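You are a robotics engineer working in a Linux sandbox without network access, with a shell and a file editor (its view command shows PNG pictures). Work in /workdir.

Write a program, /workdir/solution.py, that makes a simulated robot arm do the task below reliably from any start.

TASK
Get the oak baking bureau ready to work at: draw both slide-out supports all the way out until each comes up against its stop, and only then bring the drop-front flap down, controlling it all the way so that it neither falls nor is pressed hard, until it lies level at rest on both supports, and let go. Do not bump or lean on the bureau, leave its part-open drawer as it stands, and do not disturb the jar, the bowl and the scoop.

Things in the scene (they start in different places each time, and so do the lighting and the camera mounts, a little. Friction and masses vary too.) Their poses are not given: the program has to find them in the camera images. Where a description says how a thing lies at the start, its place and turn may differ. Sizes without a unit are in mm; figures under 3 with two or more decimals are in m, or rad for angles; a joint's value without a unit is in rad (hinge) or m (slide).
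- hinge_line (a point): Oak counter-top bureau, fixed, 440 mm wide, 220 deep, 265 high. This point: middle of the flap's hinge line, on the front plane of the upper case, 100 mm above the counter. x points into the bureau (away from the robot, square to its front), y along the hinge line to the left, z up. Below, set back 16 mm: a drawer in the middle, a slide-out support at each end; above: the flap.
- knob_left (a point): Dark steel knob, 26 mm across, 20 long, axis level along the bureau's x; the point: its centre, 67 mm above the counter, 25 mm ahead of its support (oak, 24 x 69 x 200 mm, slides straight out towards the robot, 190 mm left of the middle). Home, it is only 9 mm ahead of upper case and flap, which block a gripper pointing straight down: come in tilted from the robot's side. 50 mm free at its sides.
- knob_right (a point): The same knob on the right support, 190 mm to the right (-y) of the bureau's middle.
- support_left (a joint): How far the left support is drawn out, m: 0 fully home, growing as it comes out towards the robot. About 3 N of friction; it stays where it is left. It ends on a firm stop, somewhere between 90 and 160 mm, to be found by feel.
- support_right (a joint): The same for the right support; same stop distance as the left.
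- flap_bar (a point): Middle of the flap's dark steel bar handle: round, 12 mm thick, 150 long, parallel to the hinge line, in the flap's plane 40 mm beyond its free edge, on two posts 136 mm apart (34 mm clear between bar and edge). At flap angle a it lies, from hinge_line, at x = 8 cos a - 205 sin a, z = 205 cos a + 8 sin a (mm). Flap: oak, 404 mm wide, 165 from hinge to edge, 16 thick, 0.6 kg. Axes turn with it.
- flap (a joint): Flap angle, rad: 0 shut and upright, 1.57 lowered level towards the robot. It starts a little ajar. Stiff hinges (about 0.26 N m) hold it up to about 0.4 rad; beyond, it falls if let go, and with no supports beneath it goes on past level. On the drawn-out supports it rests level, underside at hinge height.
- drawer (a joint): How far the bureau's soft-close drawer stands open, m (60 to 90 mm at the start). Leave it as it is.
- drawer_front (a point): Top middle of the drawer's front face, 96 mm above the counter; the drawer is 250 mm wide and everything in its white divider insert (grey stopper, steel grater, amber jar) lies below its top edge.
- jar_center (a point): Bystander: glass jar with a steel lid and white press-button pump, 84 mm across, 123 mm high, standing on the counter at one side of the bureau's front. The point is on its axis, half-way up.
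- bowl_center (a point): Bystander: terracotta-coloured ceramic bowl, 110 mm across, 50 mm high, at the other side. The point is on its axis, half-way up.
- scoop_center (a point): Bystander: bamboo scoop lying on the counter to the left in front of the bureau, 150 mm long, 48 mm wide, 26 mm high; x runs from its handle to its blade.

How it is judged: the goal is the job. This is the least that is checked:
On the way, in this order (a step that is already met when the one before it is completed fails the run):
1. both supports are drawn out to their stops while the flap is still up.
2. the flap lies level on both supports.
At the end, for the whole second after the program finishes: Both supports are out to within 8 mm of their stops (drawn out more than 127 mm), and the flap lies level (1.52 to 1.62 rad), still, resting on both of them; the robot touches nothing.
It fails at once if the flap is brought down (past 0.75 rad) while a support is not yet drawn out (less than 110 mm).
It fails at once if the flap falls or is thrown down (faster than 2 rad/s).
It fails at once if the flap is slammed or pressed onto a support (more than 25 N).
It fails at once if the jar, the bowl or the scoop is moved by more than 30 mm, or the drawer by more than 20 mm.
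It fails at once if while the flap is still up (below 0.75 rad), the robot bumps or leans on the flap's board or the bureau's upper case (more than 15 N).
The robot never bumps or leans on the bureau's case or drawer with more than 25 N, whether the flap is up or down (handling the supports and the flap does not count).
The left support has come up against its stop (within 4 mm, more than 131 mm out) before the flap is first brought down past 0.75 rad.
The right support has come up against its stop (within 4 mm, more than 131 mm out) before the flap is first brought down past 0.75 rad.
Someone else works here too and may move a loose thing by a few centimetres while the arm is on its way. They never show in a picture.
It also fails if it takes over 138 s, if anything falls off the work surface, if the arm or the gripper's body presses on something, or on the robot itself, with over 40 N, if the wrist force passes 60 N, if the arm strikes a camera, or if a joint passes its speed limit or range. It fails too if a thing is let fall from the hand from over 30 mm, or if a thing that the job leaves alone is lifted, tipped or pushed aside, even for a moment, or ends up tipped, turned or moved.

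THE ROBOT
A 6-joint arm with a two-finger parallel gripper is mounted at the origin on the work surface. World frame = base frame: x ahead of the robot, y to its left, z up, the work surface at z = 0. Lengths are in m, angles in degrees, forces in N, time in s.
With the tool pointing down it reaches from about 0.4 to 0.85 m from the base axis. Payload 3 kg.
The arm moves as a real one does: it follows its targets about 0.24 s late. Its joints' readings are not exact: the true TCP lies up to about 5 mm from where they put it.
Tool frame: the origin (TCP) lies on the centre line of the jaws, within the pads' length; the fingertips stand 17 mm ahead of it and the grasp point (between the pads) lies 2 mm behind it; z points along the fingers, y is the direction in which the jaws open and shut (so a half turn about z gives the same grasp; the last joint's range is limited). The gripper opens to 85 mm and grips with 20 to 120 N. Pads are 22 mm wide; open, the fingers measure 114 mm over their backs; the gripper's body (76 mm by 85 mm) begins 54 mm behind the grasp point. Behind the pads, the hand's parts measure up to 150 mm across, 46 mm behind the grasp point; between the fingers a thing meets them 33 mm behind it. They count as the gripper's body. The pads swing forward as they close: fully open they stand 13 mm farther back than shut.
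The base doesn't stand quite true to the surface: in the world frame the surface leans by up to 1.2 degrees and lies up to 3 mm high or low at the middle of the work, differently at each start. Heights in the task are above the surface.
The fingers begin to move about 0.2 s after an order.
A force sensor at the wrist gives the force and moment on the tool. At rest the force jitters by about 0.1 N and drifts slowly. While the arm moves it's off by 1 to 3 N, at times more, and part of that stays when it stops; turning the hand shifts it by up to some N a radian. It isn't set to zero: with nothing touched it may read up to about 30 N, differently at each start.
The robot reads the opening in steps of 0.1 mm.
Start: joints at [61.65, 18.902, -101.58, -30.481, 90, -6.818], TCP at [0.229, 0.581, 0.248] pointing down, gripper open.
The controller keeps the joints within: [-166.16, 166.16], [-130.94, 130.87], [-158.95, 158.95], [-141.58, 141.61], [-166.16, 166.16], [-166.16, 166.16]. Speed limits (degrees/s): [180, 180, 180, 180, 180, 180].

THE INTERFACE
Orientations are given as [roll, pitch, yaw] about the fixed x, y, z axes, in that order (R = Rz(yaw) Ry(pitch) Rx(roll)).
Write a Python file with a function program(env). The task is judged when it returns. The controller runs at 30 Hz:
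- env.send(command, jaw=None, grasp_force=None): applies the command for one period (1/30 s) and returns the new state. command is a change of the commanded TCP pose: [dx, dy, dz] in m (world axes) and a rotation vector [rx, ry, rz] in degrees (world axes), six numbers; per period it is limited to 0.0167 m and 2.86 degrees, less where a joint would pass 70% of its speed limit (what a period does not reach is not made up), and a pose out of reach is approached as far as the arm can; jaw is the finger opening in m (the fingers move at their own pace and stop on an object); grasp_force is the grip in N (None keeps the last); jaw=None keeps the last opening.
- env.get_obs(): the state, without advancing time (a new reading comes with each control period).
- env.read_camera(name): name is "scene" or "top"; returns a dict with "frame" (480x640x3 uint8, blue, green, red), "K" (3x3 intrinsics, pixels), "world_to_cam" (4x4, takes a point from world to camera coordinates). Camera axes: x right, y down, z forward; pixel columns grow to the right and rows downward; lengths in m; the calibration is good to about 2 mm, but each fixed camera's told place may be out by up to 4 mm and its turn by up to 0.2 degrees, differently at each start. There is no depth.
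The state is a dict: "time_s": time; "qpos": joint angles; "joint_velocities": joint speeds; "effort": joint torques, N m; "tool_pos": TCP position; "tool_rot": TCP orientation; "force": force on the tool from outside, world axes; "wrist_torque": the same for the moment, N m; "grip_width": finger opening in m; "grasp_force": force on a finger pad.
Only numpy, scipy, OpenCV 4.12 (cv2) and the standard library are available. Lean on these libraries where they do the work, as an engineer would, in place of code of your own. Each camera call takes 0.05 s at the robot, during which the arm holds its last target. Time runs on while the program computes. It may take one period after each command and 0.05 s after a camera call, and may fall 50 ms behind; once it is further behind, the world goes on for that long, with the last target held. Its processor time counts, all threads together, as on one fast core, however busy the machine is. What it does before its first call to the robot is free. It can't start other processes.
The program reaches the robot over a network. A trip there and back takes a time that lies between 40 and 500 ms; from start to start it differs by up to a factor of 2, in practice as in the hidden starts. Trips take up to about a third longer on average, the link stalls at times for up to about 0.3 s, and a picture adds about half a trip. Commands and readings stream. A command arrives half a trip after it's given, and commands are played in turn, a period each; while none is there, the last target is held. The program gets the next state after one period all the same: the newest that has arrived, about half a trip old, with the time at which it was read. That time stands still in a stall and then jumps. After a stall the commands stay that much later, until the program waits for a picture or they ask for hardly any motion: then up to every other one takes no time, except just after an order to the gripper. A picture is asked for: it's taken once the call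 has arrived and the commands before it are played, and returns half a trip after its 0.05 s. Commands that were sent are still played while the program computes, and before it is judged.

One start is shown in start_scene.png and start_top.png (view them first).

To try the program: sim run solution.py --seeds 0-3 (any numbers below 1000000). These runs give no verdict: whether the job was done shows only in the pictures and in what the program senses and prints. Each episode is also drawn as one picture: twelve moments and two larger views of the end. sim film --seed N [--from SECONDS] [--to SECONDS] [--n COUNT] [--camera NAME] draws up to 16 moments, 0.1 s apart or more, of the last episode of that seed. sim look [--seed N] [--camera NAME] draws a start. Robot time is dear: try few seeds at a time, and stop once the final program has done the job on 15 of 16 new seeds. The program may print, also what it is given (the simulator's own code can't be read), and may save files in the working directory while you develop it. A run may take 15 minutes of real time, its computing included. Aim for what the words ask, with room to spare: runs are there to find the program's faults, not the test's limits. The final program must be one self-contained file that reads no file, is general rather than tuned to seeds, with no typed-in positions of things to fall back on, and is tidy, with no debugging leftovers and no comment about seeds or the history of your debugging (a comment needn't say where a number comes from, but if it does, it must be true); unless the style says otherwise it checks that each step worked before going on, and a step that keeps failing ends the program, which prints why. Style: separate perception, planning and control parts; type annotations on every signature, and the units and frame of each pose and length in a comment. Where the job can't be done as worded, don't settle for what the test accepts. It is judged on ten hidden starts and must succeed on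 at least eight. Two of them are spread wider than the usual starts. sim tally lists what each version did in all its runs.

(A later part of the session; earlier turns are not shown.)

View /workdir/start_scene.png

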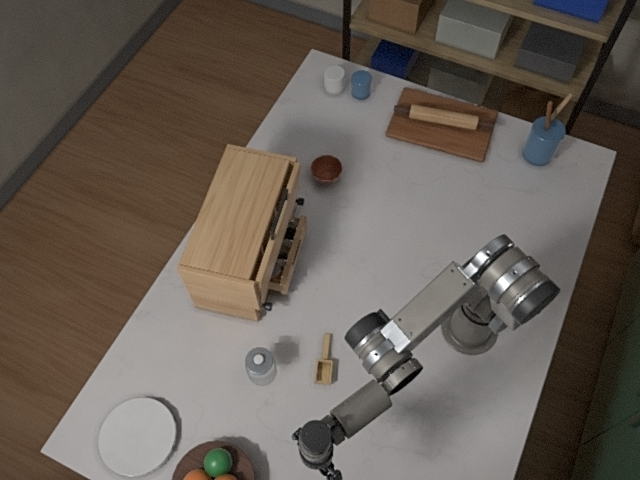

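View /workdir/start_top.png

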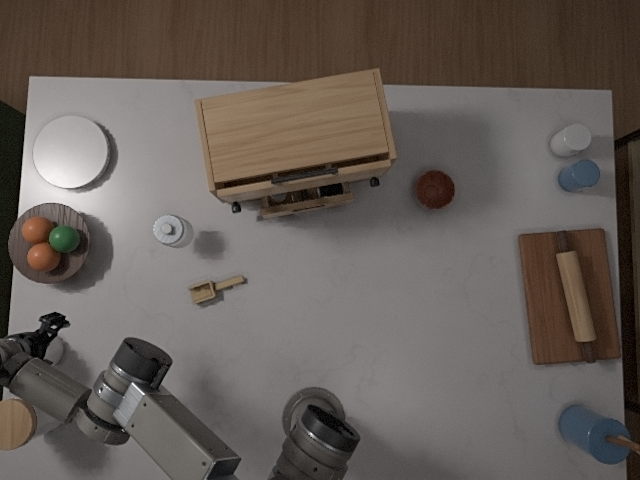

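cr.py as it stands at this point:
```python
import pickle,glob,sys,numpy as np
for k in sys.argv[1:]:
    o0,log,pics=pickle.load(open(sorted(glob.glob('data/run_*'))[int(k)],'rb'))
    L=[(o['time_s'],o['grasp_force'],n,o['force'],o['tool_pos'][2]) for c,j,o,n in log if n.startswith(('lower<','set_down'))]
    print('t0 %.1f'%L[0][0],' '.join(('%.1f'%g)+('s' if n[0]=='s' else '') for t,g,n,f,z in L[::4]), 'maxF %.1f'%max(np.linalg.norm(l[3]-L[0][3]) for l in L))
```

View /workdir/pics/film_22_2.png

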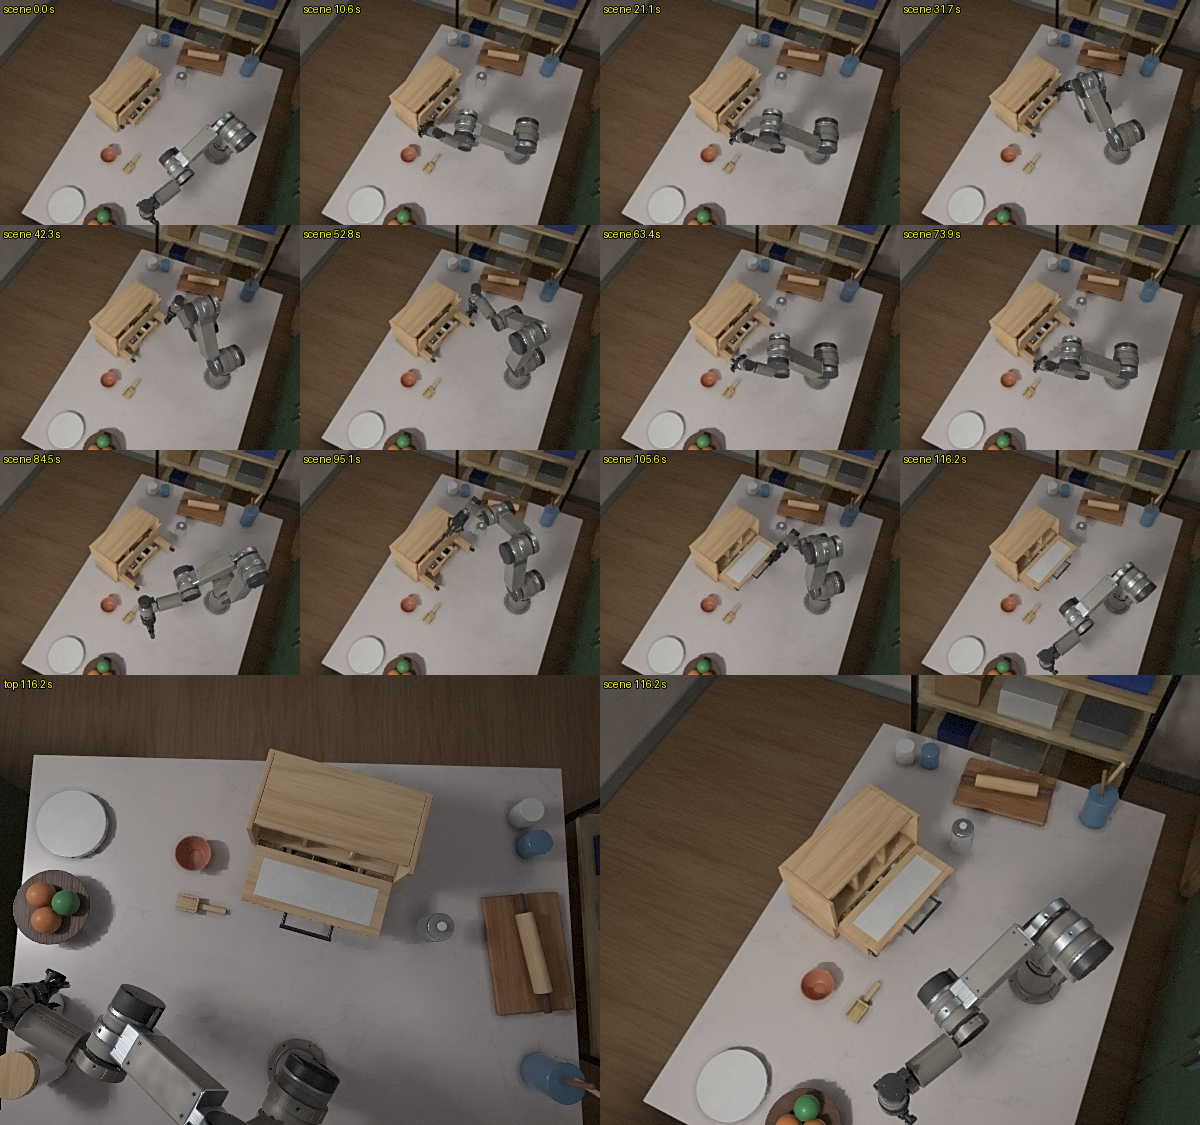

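```bash
cd /workdir; cat > stress.py <<'E'
import pickle,glob
from solution import *
D=[pickle.load(open(f,'rb')) for f in sorted(glob.glob('data/g_*'))]
for f in sorted(glob.glob('data/run_*'))[4:9]:
    D.append({n:r for _,n,r in pickle.load(open(f,'rb'))[2][:2]})
rng=np.random.default_rng(0)
def run(d,g,sd):
    V=[View(n,dict(d[n],frame=np.clip(d[n]['frame']*np.array(g)+rng.normal(0,sd,(480,640,3)),0,255))) for n in ('top','scene')]
    b=locate_bureau(V)
    return np.r_[np.ravel([b.to_world(knob_point(s,measure_travel(V,b,s))) for s in SIDES]),b.to_world(flap_point(measure_raised_flap(V,b),.205,0.))]
base=[run(d,1,0) for d in D]
for g,sd in [(.55,3),(1.45,3),((1.15,1,.88),2),((.82,1,1.12),2)]:
    out=[]
    for d,r in zip(D,base):
        try: out.append('%.1f'%(abs(run(d,g,sd)-r).max()*1e3))
        except StepFailed as e: out.append(str(e))
    print(g,out)
E
python3 stress.py; sed -n '1,/^# Control/p' solution.py
```

```text
0.55 ['0.2', '0.4', '0.5', '0.2', '1.1', 'the pictures do not show the flap raised', 'the pictures do not show the flap raised', 'the pictures do not show the flap raised', '1.0', '0.4', 'the pictures do not show the flap raised', '0.3', 'the pictures do not show the flap raised', '0.9', '0.1', '1.3', '1.0']
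1.45 ['1.1', '0.3', '0.4', '0.8', '1.1', '0.3', '0.4', '0.8', '0.5', '0.3', '0.2', '0.2', '1.0', '1.0', '0.3', '0.6', '0.2']
(1.15, 1, 0.88) ['1.9', 'the left knob is not in the pictures', '1.2', 'the left knob is not in the pictures', 'the left knob is not in the pictures', 'the pictures do not show the flap raised', 'the left knob is not in the pictures', 'the pictures do not show the flap raised', 'the left knob is not in the pictures', 'the left knob is not in the pictures', 'the left knob is not in the pictures', 'the left knob is not in the pictures', 'the left knob is not in the pictures', '2.1', '1.0', 'the left knob is not in the pictures', 'the left knob is not in the pictures']
(0.82, 1, 1.12) ['3.1', '2.1', '1.1', '3.0', '2.0', '1.0', 'the left knob is not in the pictures', '1.8', '1.1', '1.8', '2.1', '1.1', '2.9', '3.1', '2.1', '2.1', '1.0']
"""Draw out both supports of the baking bureau, then lower its flap onto them.

Lengths are in m, angles in rad, forces in N and times in s unless a name says otherwise.
World frame: the robot's base frame. Bureau frame: origin in the middle of the hinge line,
x into the bureau, y to the left, z up. Tool frame: z along the fingers, y across the jaws.
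"""
from __future__ import annotations

from collections import deque
from dataclasses import dataclass, replace
from typing import Any, Callable

import cv2
import numpy as np
from scipy.ndimage import gaussian_filter1d, map_coordinates
from scipy.optimize import least_squares
from scipy.spatial.transform import Rotation

Array = np.ndarray
X, Y, Z = np.eye(3)
SIDES = LEFT, RIGHT = 1, -1  # sign of a support's y in the bureau frame
SIDE_NAME = {LEFT: "left", RIGHT: "right"}


class StepFailed(Exception):
    """A step did not work; the message says why."""


@dataclass(frozen=True)
class Pose:
    """A frame's place (m) and turn in the world frame."""

    pos: Array
    rot: Rotation

    def to_world(self, points: Array) -> Array:
        """Points given in this frame (m) -> world frame (m)."""
        return self.rot.apply(points) + self.pos

    def to_local(self, points: Array) -> Array:
        """Points given in the world frame (m) -> this frame (m)."""
        return self.rot.inv().apply(points - self.pos)

    def shifted(self, offset: Array) -> Pose:
        """The same pose moved by an offset (m, world frame)."""
        return Pose(self.pos + offset, self.rot)


# ---------------------------------------------------------------------------------------------
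# The bureau (m, bureau frame)
# ---------------------------------------------------------------------------------------------

HINGE_HEIGHT = 0.100  # above the counter
CASE_HALF_WIDTH, CASE_DEPTH, CASE_TOP = 0.220, 0.220, 0.165
KNOB_X, KNOB_Y, KNOB_Z = -0.009, 0.190, -0.033  # centre of a knob whose support is home
KNOB_RADIUS, KNOB_LENGTH = 0.013, 0.020
STOP_RANGE = (0.090, 0.160)  # a support's stop lies between these travels
FLAP_HALF_WIDTH, FLAP_LENGTH, FLAP_THICKNESS = 0.202, 0.165, 0.016
BAR_REACH, BAR_HALF_LENGTH, BAR_RADIUS, POST_Y = 0.205, 0.075, 0.006, 0.068
LEVEL = np.pi / 2  # flap angle when it rests on the supports


def knob_point(side: int, travel: float = 0.0) -> Array:
    """Centre of a knob (m, bureau frame) whose support is drawn out by `travel` (m)."""
    return np.array([KNOB_X - travel, side * KNOB_Y, KNOB_Z])


def flap_point(angle: float, reach: Array | float, y: Array | float) -> Array:
    """Points (m, bureau frame) in the flap's mid-plane, `reach` (m) out from the hinge, at `y` (m)."""
    half = FLAP_THICKNESS / 2
    cos, sin = np.cos(angle), np.sin(angle)
    return np.stack([half * cos - reach * sin, y, reach * cos + half * sin], axis=-1)


# ---------------------------------------------------------------------------------------------
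# Perception
# ---------------------------------------------------------------------------------------------

# Straight edges of the case that each camera sees: pairs of end points (m, bureau frame).
TOP_OUTLINE = [
    ((CASE_DEPTH, -CASE_HALF_WIDTH, CASE_TOP), (CASE_DEPTH, CASE_HALF_WIDTH, CASE_TOP)),
    ((0.0, -CASE_HALF_WIDTH, CASE_TOP), (CASE_DEPTH, -CASE_HALF_WIDTH, CASE_TOP)),
]
CASE_EDGES = {
    "top": TOP_OUTLINE + [
        ((0.0, CASE_HALF_WIDTH, CASE_TOP), (CASE_DEPTH, CASE_HALF_WIDTH, CASE_TOP))],
    "scene": TOP_OUTLINE + [
        ((CASE_DEPTH, CASE_HALF_WIDTH, -HINGE_HEIGHT), (CASE_DEPTH, CASE_HALF_WIDTH, CASE_TOP)),
        ((0.02, CASE_HALF_WIDTH, -HINGE_HEIGHT), (CASE_DEPTH, CASE_HALF_WIDTH, -HINGE_HEIGHT))],
}
TIP_REACH = 0.017  # m, tool frame: z of the fingertips when the jaws are shut
CIRCLE = np.array([(np.cos(turn), np.sin(turn)) for turn in np.arange(16) * np.pi / 8])
# Standard deviations that weigh the fit.
EDGE_SD_PX, KNOB_SD_PX, HAND_SD_PX = 1.5, 0.4, 0.5
CAMERA_SD_PX = 1.3  # shift of a whole picture caused by the error in its camera's told pose
COUNTER_HEIGHT_SD, COUNTER_LEAN_SD = 0.002, np.radians(0.6)  # m, rad
TRAVEL_SD = 0.010  # m
HAND_ERROR_SD = np.array([0.006, 0.006, 0.003])  # m, world
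HAND_DRIFT_SD = 0.003  # m, change of the hand's error from one posture to another


class View:
    """A camera picture with its calibration; `first` is the one taken before the arm moved."""

    def __init__(self, name: str, reading: dict[str, Array], first: View | None = None) -> None:
        self.name = name
        self.image = reading["frame"].astype(np.float32)
        self.matrix = np.asarray(reading["K"]) @ np.asarray(reading["world_to_cam"])[:3]
        blue, green, red = cv2.split(self.image)
        self.red = red
        self.first_red = first.red if first else red
        self.warmth = red + green - 2 * blue  # high on wood, about zero on anything grey
        self.oakness = np.minimum(1.5 * self.warmth, green)  # high only on light wood
        self.shift = first.shift if first else np.zeros(2)  # px, fitted calibration error

    def project(self, points: Array) -> Array:
        """World points (m) -> pixels (column, row)."""
        scaled = points @ self.matrix[:, :3].T + self.matrix[:, 3]
        return scaled[..., :2] / scaled[..., 2:] + self.shift

    def rectified_oakness(self, corner: Array, cell: float, size: tuple[int, int]) -> Array:
        """Oakness on a level grid of `cell` (m) whose first cell is at `corner` (m, world)."""
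        grid_to_world = np.column_stack([np.r_[cell * X, 0], np.r_[cell * Y, 0], np.r_[corner, 1]])
        return cv2.warpPerspective(self.oakness, self.matrix @ grid_to_world, size,
                                   flags=cv2.INTER_LINEAR | cv2.WARP_INVERSE_MAP,
                                   borderMode=cv2.BORDER_REPLICATE)


def sample(channel: Array, pixels: Array) -> Array:
    """Values of a one-channel picture at fractional pixels (column, row)."""
    return map_coordinates(channel, [pixels[..., 1], pixels[..., 0]], order=1, mode="nearest")


def locate_top(views: list[View]) -> Pose:
    """Rough bureau frame (world), from the oak rectangle that all views show at its top's height."""
    cell, size = 0.005, (200, 260)  # m, cells: a search grid over the counter ahead of the robot
    corner = np.array([0.2, -0.65, HINGE_HEIGHT + CASE_TOP])  # m, world
    oak = np.minimum.reduce([view.rectified_oakness(corner, cell, size) for view in views])
    half = 56  # cells from the template's middle to its border
    offsets = (np.moveaxis(np.indices((2 * half + 1,) * 2)[::-1], 0, -1) - half) * cell
    best_score, best = 0.0, None
    for yaw in np.radians(np.arange(-40.0, 40.1, 1.0)):
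        rot = Rotation.from_rotvec(yaw * Z)
        along, across = np.moveaxis(offsets @ rot.as_matrix()[:2, :2], -1, 0)
        outside = np.maximum(abs(along) - CASE_DEPTH / 2, abs(across) - CASE_HALF_WIDTH)  # m
        inner = (outside <= 0) & (outside > -0.04) & (along > -CASE_DEPTH / 3)
        outer = (outside > 0) & (outside < 0.03) & (along > -CASE_DEPTH / 3)
        template = (inner / inner.sum() - outer / outer.sum()).astype(np.float32)
        _, score, _, spot = cv2.minMaxLoc(cv2.matchTemplate(oak, template, cv2.TM_CCORR))
        if score > best_score:
            middle = corner + cell * np.array([spot[0] + half, spot[1] + half, 0])
            best_score = score
            best = Pose(middle - rot.apply([CASE_DEPTH / 2, 0, CASE_TOP]), rot)
    if best is None or best_score < 15:
        raise StepFailed("the bureau's oak top is not in the pictures")
    return best


def find_edges(view: View, bureau: Pose, reach_px: float) -> tuple[Array, Array, Array]:
    """Points on the case's edges (m, bureau frame), where they are seen (px), and the normals."""
    steps = np.arange(-reach_px, reach_px + 0.01, 0.25)
    points, pixels, normals = [], [], []
    for start, end in CASE_EDGES[view.name]:
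        for piece in np.linspace(start, end, 52)[2:-2].reshape(6, 8, 3):
            line = view.project(bureau.to_world(piece))
            along = (line[-1] - line[0]) / np.linalg.norm(line[-1] - line[0])
            normal = np.array([-along[1], along[0]])
            band = line[:, None] + steps[:, None] * normal
            colours = np.array([sample(view.image[..., c], band).mean(0) for c in range(3)])
            contrast = np.linalg.norm(gaussian_filter1d(colours, 2.0, order=1, mode="nearest"), axis=0)
            points.append(piece.mean(0))
            pixels.append(view.project(bureau.to_world(points[-1])) + steps[contrast.argmax()] * normal)
            normals.append(normal)
    return np.array(points), np.array(pixels), np.array(normals)


def find_knob(view: View, bureau: Pose, centre: Array, reach_px: int) -> tuple[Array, float]:
    """Pixel of the knob expected at `centre` (m, bureau frame), and its match (1 is perfect)."""
    zoom, half = 4, 9  # the template reaches `half` px each way and is magnified `zoom` times
    rim = KNOB_RADIUS * CIRCLE @ np.array([Y, Z])
    body = centre + np.vstack([rim - KNOB_LENGTH / 2 * X, rim + KNOB_LENGTH / 2 * X])
    expected = view.project(bureau.to_world(centre))
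    outline = (view.project(bureau.to_world(body)) - expected + half) * zoom
    template = np.ones((2 * half * zoom + 1,) * 2, np.float32)
    cv2.fillConvexPoly(template, cv2.convexHull(np.round(outline).astype(np.int32)), 0.0)
    steps = np.arange(-(half + reach_px) * zoom, (half + reach_px) * zoom + 1) / zoom
    patch = sample(view.red, expected + np.stack(np.meshgrid(steps, steps), -1))
    patch = np.minimum(patch, np.percentile(patch, 35))  # flattens the background's own pattern
    match = cv2.matchTemplate(patch, cv2.GaussianBlur(template, (0, 0), 2), cv2.TM_CCOEFF_NORMED)
    _, score, _, spot = cv2.minMaxLoc(match)
    return expected + np.array(spot) / zoom - reach_px, score


def measure_travel(views: list[View], bureau: Pose, side: int) -> float:
    """How far a support is drawn out (m): the travel at which the views show its knob best."""
    step = 0.004  # m
    travels = np.arange(-step, STOP_RANGE[1] + 2 * step, step)
    scores = [np.mean([find_knob(view, bureau, knob_point(side, travel), 1)[1] for view in views])
              for travel in travels]
    if max(scores) < 0.45:
        raise StepFailed(f"the {SIDE_NAME[side]} knob is not in the pictures")
    best = travels[np.argmax(scores)]
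    shifts, misses = [], []  # px: how the knob's image moves per m of travel; seen less expected
    for view in views:
        here = view.project(bureau.to_world(knob_point(side, best)))
        shifts.extend((view.project(bureau.to_world(knob_point(side, best + step))) - here) / step)
        misses.extend(find_knob(view, bureau, knob_point(side, best), 2)[0] - here)
    return float(best + np.dot(shifts, misses) / np.dot(shifts, shifts))


def refine_bureau(views: list[View], guess: Pose, travels: Array, reach_px: int) -> tuple[Pose, float]:
    """Fit the bureau frame (world) and each view's shift to the edges and knobs near `guess`.

    `travels` (m) is roughly how far the left and the right support stand out. Also returns the
    share of the measurements that agree with the fit.
    """
    def knobs_at(travels: Array) -> Array:
        """Both knobs' centres (m, bureau frame) at the given travels (m)."""
        return np.array([knob_point(side, travel) for side, travel in zip(SIDES, travels)])

    edges = [find_edges(view, guess, reach_px) for view in views]
    found = [[find_knob(view, guess, knob, reach_px) for knob in knobs_at(travels)] for view in views]
    knob_pixels = np.array([[pixel for pixel, _ in row] for row in found])
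    knob_seen = np.array([[score > 0.5 for _, score in row] for row in found])

    def unpack(values: Array) -> Pose:
        """Place (m, world), roll, pitch, yaw, two travels (m), the views' shifts (px) -> frame."""
        for view, shift in zip(views, values[8:].reshape(-1, 2)):
            view.shift = shift
        return Pose(values[:3], Rotation.from_euler("xyz", values[3:6]))

    def misfit(values: Array) -> Array:
        """What the pictures disagree by, in standard deviations."""
        bureau, parts = unpack(values), []
        knobs = bureau.to_world(knobs_at(values[6:8]))
        for view, (points, pixels, normals), spots, seen in zip(views, edges, knob_pixels, knob_seen):
            across = ((view.project(bureau.to_world(points)) - pixels) * normals).sum(1)
            parts += [across / EDGE_SD_PX, (view.project(knobs) - spots)[seen].ravel() / KNOB_SD_PX]
        return np.concatenate(parts)

    def residuals(values: Array) -> Array:
        """The misfit, followed by each departure from what was known beforehand."""
        errors = misfit(values)
        errors = np.sign(errors) * np.sqrt(np.log1p(errors**2))  # tames outliers
        return np.r_[errors, (values[2] - HINGE_HEIGHT) / COUNTER_HEIGHT_SD, values[3:5] / COUNTER_LEAN_SD,
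                     (values[6:8] - travels) / TRAVEL_SD, values[8:] / CAMERA_SD_PX]

    start = np.r_[guess.pos, guess.rot.as_euler("xyz"), travels, np.ravel([view.shift for view in views])]
    values = least_squares(residuals, start, x_scale="jac").x
    agreement = float(np.mean(abs(misfit(values)) < 1))
    return unpack(values), agreement


def locate_bureau(views: list[View]) -> Pose:
    """The bureau frame (world). The views keep the shifts that are fitted along with it."""
    bureau, agreement = refine_bureau(views, locate_top(views), np.zeros(2), 6)
    travels = np.array([measure_travel(views, bureau, side) for side in SIDES])
    for reach_px in (3, 2):
        bureau, agreement = refine_bureau(views, bureau, travels, reach_px)
    if agreement < 0.6:
        raise StepFailed("the bureau's outline does not fit the pictures")
    return bureau


def along_flap(view: View, channel: Array, bureau: Pose, angles: Array,
< truncated lines 270-295 >
...LENGTH * spread, np.full(15, POST_Y), np.full(15, -POST_Y)]
    sideways = np.repeat([[0.012, 0.0], [0.0, 0.012], [0.0, 0.012]], 15, axis=0).T  # m, reach and y
    contrast = np.mean([
        along_flap(view, view.red, bureau, angles, reach + sign * sideways[0], y + sign * sideways[1])
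        - along_flap(view, view.red, bureau, angles, reach, y)
        for view in views for sign in (1, -1)], axis=0)
    if contrast.max() < 10:
        raise StepFailed("the pictures do not show the flap lowered")
    return float(angles[contrast.argmax()])


def hand_parts(opening: float) -> list[Array]:
    """The gripper at an opening (m), roughly, as convex clouds of points (m, tool frame)."""
    def link(half_width: float, radius: float, *joints: tuple[float, float]) -> Array:
        """A rounded plate around joints (y, z), reaching `half_width` each way in x."""
        return np.array([(x, y + radius * cos, z + radius * sin) for x in (-half_width, half_width)
                         for y, z in joints for cos, sin in CIRCLE])

    pad = opening / 2
    swing = np.arcsin((pad - 0.0057) / 0.0575)  # of the finger's parallel links, from the tool's z
    tip = TIP_REACH - 0.0575 * (1 - np.cos(swing))
    inner, outer = (pad + 0.0075, tip - 0.0445), (pad + 0.0255, tip - 0.051)
    knuckle = (0.0306 + 0.0317 * np.cos(0.58 - swing), -0.091 + 0.0317 * np.sin(0.58 - swing))
    finger = [link(0.011, 0.003, (pad + 0.003, tip - 0.003), (pad + 0.005, tip - 0.003),
                   (pad + 0.003, tip - 0.035), (pad + 0.0115, tip - 0.035)),
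              link(0.012, 0.006, inner, outer),
              link(0.018, 0.006, inner, (0.0132, -0.085)),
              link(0.013, 0.006, outer, knuckle),
              link(0.010, 0.006, knuckle, (0.0306, -0.091))]
    body = np.array([(x * cos, y * sin, z) for cos, sin in CIRCLE for x, y, z in
                     ((0.028, 0.040, -0.075), (0.038, 0.042, -0.110), (0.038, 0.038, -0.200))])
    return finger + [part * (1, -1, 1) for part in finger] + [body]


def find_hand(view: View, tool: Pose, opening: float) -> tuple[Array, float]:
    """Pixel of the TCP expected at `tool` (world), jaws at `opening` (m), and the outline's match."""
    zoom, half, reach_px = 3, 30, 8
    expected = view.project(tool.pos)
    template = np.ones((2 * half * zoom + 1,) * 2, np.float32)
    for part in hand_parts(opening):
        outline = (view.project(tool.to_world(part)) - expected + half) * zoom
        cv2.fillConvexPoly(template, cv2.convexHull(np.round(outline).astype(np.int32)), 0.0)
    steps = np.arange(-(half + reach_px) * zoom, (half + reach_px) * zoom + 1) / zoom
    pixels = expected + np.stack(np.meshgrid(steps, steps), -1)
    dimming = (sample(view.red, pixels) + 5) / (sample(view.first_red, pixels) + 5)
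    patch = np.clip(dimming, 0.5, 0.85)  # the hand lies below this range, soft shadows near its top
    match = cv2.matchTemplate(patch, cv2.GaussianBlur(template, (0, 0), 2), cv2.TM_CCOEFF_NORMED)
    _, score, _, spot = cv2.minMaxLoc(match)
    return expected + np.array(spot) / zoom - reach_px, score


def measure_hand_error(views: list[View], tool: Pose, opening: float, earlier: list[Array]) -> Array:
    """Where the views show the TCP, less where the joints put it (m, world).

    `tool` is the TCP pose as read (world) and `opening` that of the jaws (m). The result is
    weighed against the `earlier` ones, which also stand in for it if the hand is hard to see.
    """
    sightings = [(view, *find_hand(view, tool, opening)) for view in views]
    sightings = [(view, pixel) for view, pixel, score in sightings if score > 0.65]
    if not sightings and not earlier:
        raise StepFailed("the hand is not in the pictures")
    expected, spread = (np.mean(earlier, axis=0), HAND_DRIFT_SD) if earlier else (np.zeros(3), HAND_ERROR_SD)

    def residuals(error: Array) -> Array:
        """Pixel misfits, then the departure of the error (m, world) from the expected one."""
        misfits = [(view.project(tool.pos + error) - pixel) / HAND_SD_PX for view, pixel in sightings]
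        return np.r_[np.ravel(misfits), (error - expected) / spread]

    return least_squares(residuals, np.zeros(3), x_scale=0.001).x


# ---------------------------------------------------------------------------------------------
# Planning
# ---------------------------------------------------------------------------------------------

# The arm's dimensions (m), fitted to its joint and TCP readings. Joints 2 to 4 are parallel.
SHOULDER_HEIGHT, UPPER_ARM, FOREARM, WRIST_LINK = 0.2755, 0.3619, 0.3148, 0.232
SIDE_OFFSET, TOOL_LENGTH = 0.074, 0.210
TOOL_AT_ZERO = Rotation.from_matrix([[0, -1, 0], [0, 0, -1], [1, 0, 0]])  # with all joints at 0
JOINT_LIMITS = np.radians([166.16, 130.87, 158.95, 141.58, 166.16, 166.16])
# The housing of joint 4 comes nearest to the counter and to the arm's own column.
HOUSING_RADIUS, COLUMN_RADIUS = 0.055, 0.070
# Mean speeds of a move, well below those at which the controller would cut it short.
TURN_SPEED, JOINT_SPEED = np.radians(40), np.radians(60)  # rad/s
ACCELERATION = 0.8  # m/s^2, peak

TOOL_DOWN = Rotation.from_rotvec(np.pi * X)
KNOB_ROLL = np.radians(9)  # about the knob's axis; leans the hand away from the drawer
KNOB_PINCH = np.array([-0.003, 0.0, 0.0])  # m, bureau axes: from a knob's centre to the pinch
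PINCH_DEPTH = 0.004  # m, how far ahead of the TCP the pads pinch a knob
CRADLE_DEPTH = 0.018  # m, how far the bar's end lies in from the fingertips
CRADLE_SLOPE = np.radians(26)  # of the fingers below level; keeps the wrist above the jar
CRADLE_YAW = np.radians(8)  # about the bureau's z; keeps the hand off the flap's edge and the knob
CRADLE_PLAY = ((0.6, 1.0, 1.25, 1.5), (0.003, 0.007, 0.008, 0.024))  # m of play, by flap angle
FREE_TRAVEL = STOP_RANGE[0] - 0.008  # m, a support comes out this far without meeting its stop
STAND_OFF = 0.050  # m, from where an approach starts to the grasp, along the fingers
BAR_ENTRY = np.array([-0.10, 0.0, 0.03])  # m, bureau axes: from the stand-off by the bar
LANE_X, LANE_Z = -0.14, 0.12  # m, bureau frame: a line clear of the raised flap and above the jar


def tool_turn(bureau: Pose, tilt: float, roll: float = 0.0, spin: float = 0.0) -> Rotation:
    """Tool turn (world): down, spun about z, tilted towards the bureau, rolled about its x."""
    return bureau.rot * Rotation.from_euler("zyx", [spin, -tilt, roll]) * TOOL_DOWN


def solve_joints(tool: Pose) -> Array:
    """Joint angles (elbow up, wrist as at the start) for a TCP pose (world); NaN if out of reach."""
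    wrist = tool.to_world(-TOOL_LENGTH * Z)
    base = np.arctan2(wrist[1], wrist[0]) - np.arcsin(SIDE_OFFSET / np.hypot(*wrist[:2]))
    to_plane = Rotation.from_rotvec(-base * Z)
    link, bend, twist = (to_plane * tool.rot * TOOL_AT_ZERO.inv()).as_euler("YZY")
    out, _, height = to_plane.apply(wrist) - WRIST_LINK * np.array([np.sin(link), 0, np.cos(link)])
    up = height - SHOULDER_HEIGHT
    cos_elbow = (out**2 + up**2 - UPPER_ARM**2 - FOREARM**2) / (2 * UPPER_ARM * FOREARM)
    if abs(cos_elbow) > 1:
        return np.full(6, np.nan)
    elbow = np.arccos(cos_elbow)
    shoulder = np.arctan2(out, up) - np.arctan2(FOREARM * np.sin(elbow), UPPER_ARM + FOREARM * cos_elbow)
    return np.array([base, shoulder, -elbow, link - shoulder - elbow, bend, -twist])


def posture_margin(tool: Pose) -> float:
    """Room the arm has at a TCP pose (world): 0 at a limit, 1 with 6 degrees or 30 mm to spare."""
    joints = solve_joints(tool)
    if np.isnan(joints).any():
        return -np.inf
    leans = np.array([joints[1], joints[1] - joints[2]])  # of upper arm and forearm from upright
    out, up = np.array([np.sin(leans), np.cos(leans)]) @ [UPPER_ARM, FOREARM]  # shoulder to joint 4
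    gap = min(SHOULDER_HEIGHT + up, np.hypot(out, max(up, 0.0)) - COLUMN_RADIUS) - HOUSING_RADIUS
    return float(min((JOINT_LIMITS - abs(joints)).min() / np.radians(6), gap / 0.030))


def between(start: Pose, goal: Pose, share: float) -> Pose:
    """The pose (world) at a `share` of the straight way from `start` to `goal`."""
    turn = Rotation.from_rotvec(share * (goal.rot * start.rot.inv()).as_rotvec())
    return Pose(start.pos + share * (goal.pos - start.pos), turn * start.rot)


def move_duration(start: Pose, goal: Pose, speed: float) -> float:
    """Time (s) for a straight move between TCP poses (world) at a mean `speed` (m/s) or slower."""
    pieces = 8
    joints = np.array([solve_joints(between(start, goal, i / pieces)) for i in range(pieces + 1)])
    if np.isnan(joints).any():
        raise StepFailed("a move leaves the arm's reach")
    distance = np.linalg.norm(goal.pos - start.pos)
    return max(distance / speed,
               np.pi * np.sqrt(distance / (2 * ACCELERATION)),
               (goal.rot * start.rot.inv()).magnitude() / TURN_SPEED,
               abs(np.diff(joints, axis=0)).max() * pieces / JOINT_SPEED)


def choose_tilt(tilts_deg: Array, poses_at: Callable[[float], list[Pose]], what: str) -> float:
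    """The first tilt (rad) that leaves the arm full room at all its poses, else the roomiest."""
    tilts = np.radians(tilts_deg)
    margins = [min(1.0, *map(posture_margin, poses_at(tilt))) for tilt in tilts]
    if max(margins) <= 0.1:
        raise StepFailed(f"the arm has no posture in which to {what}")
    return float(tilts[np.argmax(margins)])


def backed_off(tool: Pose, distance: float) -> Pose:
    """A TCP pose (world) moved back along the fingers by `distance` (m)."""
    return Pose(tool.to_world(-distance * Z), tool.rot)


def route_by_lane(bureau: Pose, start: Pose, goal: Pose) -> list[Pose]:
    """TCP poses (world) that lead to `goal` along the lane in front of the bureau, hand upright."""
    join, leave = np.clip(bureau.to_local(np.array([start.pos, goal.pos]))[:, 1], -KNOB_Y, KNOB_Y)
    turn_offs = [join, leave] if abs(join - leave) > 0.05 else [leave]  # m, bureau y
    upright = tool_turn(bureau, 0.0)
    return [Pose(bureau.to_world(np.array([LANE_X, y, LANE_Z])), upright) for y in turn_offs] + [goal]


def before_bar(bureau: Pose, stand_off: Pose) -> Pose:
    """TCP pose (world) in front of the raised flap from which to reach a stand-off by the bar."""
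    return stand_off.shifted(bureau.rot.apply(BAR_ENTRY))


@dataclass(frozen=True)
class PullPath:
    """How the tool draws out a support.

    The hand starts well tilted, to stay clear of the flap, and rights itself as the support
    comes out, because the arm cannot hold that tilt close to its base.
    """

    bureau: Pose  # world
    side: int
    first_tilt: float  # rad from upright, with the support home
    last_tilt: float  # rad from upright, from FREE_TRAVEL on

    def pose(self, travel: float) -> Pose:
        """TCP pose (world) with the support drawn out by `travel` (m)."""
        tilt = np.interp(travel, [0.0, FREE_TRAVEL], [self.first_tilt, self.last_tilt])
        rot = tool_turn(self.bureau, tilt, -self.side * KNOB_ROLL)
        pinch = self.bureau.to_world(knob_point(self.side, travel) + KNOB_PINCH)
        return backed_off(Pose(pinch, rot), PINCH_DEPTH)

    def travel_at(self, tool: Pose) -> float:
        """The travel (m) that goes with a TCP pose (world)."""
        pinch = self.bureau.to_local(tool.to_world(PINCH_DEPTH * Z))
        return float(KNOB_X + KNOB_PINCH[0] - pinch[0])


def plan_pull(bureau: Pose, side: int) -> PullPath:
    """The pull that starts with the most tilt, and gives up the least of it, that the arm allows."""
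    def grasping(tilt: float) -> list[Pose]:
        """TCP poses (world) at both ends of the approach."""
        grasp = PullPath(bureau, side, tilt, tilt).pose(0.0)
        return [grasp, backed_off(grasp, STAND_OFF)]

    def pulling(tilt: float) -> list[Pose]:
        """TCP poses (world) along the longest pull there may be, and on leaving the knob."""
        path = PullPath(bureau, side, first_tilt, tilt)
        poses = [path.pose(travel) for travel in np.linspace(0.02, STOP_RANGE[1], 8)]
        return poses + [backed_off(poses[-1], STAND_OFF)]

    first_tilt = choose_tilt(np.arange(43, 27, -1), grasping, f"grasp the {SIDE_NAME[side]} knob")
    last_tilts = np.arange(np.degrees(first_tilt), -12, -3)
    last_tilt = choose_tilt(last_tilts, pulling, f"draw out the {SIDE_NAME[side]} support")
    return PullPath(bureau, side, first_tilt, last_tilt)


@dataclass(frozen=True)
class CradlePath:
    """How the tool lowers the flap.

    The hand comes from one side and keeps the end of the bar loosely between its pads, turning
    with the flap. The rear finger draws the flap out until it tips onto the front finger, which
    ends up underneath and sets it down. Nothing is clamped, so the stiff arm cannot strain the
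    hinges or press the flap onto the supports.
    """

    bureau: Pose  # world
    side: int

    def directions(self, angle: float) -> tuple[Array, Array, float]:
        """Finger direction, jaw direction (front to rear finger; bureau frame), skew to the flap."""
        fingers = Rotation.from_euler("xz", [CRADLE_SLOPE, CRADLE_YAW]).apply(-Y) * (1, self.side, 1)
        normal = np.array([np.cos(angle), 0.0, np.sin(angle)])
        skew = np.arcsin(fingers @ normal)
        return fingers, (normal - np.sin(skew) * fingers) / np.cos(skew), abs(skew)

    def opening(self, angle: float) -> float:
        """Opening (m) that leaves the bar a little play, and much more just before it lands."""
        skew = self.directions(angle)[2]
        snug = (2 * BAR_RADIUS + CRADLE_DEPTH * np.sin(skew)) / np.cos(skew)
        return float(snug + np.interp(angle, *CRADLE_PLAY))

    def pose(self, angle: float) -> Pose:
        """TCP pose (world) in which the front pad touches the bar's end with the flap at `angle`."""
        fingers, jaws, _ = self.directions(angle)
        across_bar = jaws * (1, 0, 1) / np.hypot(jaws[0], jaws[2])
        touch = flap_point(angle, BAR_REACH, self.side * BAR_HALF_LENGTH) - BAR_RADIUS * across_bar
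        tcp = touch + self.opening(angle) / 2 * jaws + (CRADLE_DEPTH - TIP_REACH) * fingers
        tool_y = self.side * jaws  # this way round, the last joint stays within its range
        axes = Rotation.from_matrix(np.column_stack([np.cross(tool_y, fingers), tool_y, fingers]))
        return Pose(self.bureau.to_world(tcp), self.bureau.rot * axes)


def plan_lowering(bureau: Pose) -> CradlePath:
    """The cradle path from the left, unless the arm is cramped there and less so on the right."""
    paths = [CradlePath(bureau, side) for side in (LEFT, RIGHT)]
    angles = np.linspace(0.0, LEVEL + 0.1, 8)
    margins = [min(2.0, *(posture_margin(path.pose(angle)) for angle in angles)) for path in paths]
    if max(margins) <= 0.1:
        raise StepFailed("the arm has no posture in which to lower the flap")
    return paths[np.argmax(margins)]


# ---------------------------------------------------------------------------------------------
# Control
```

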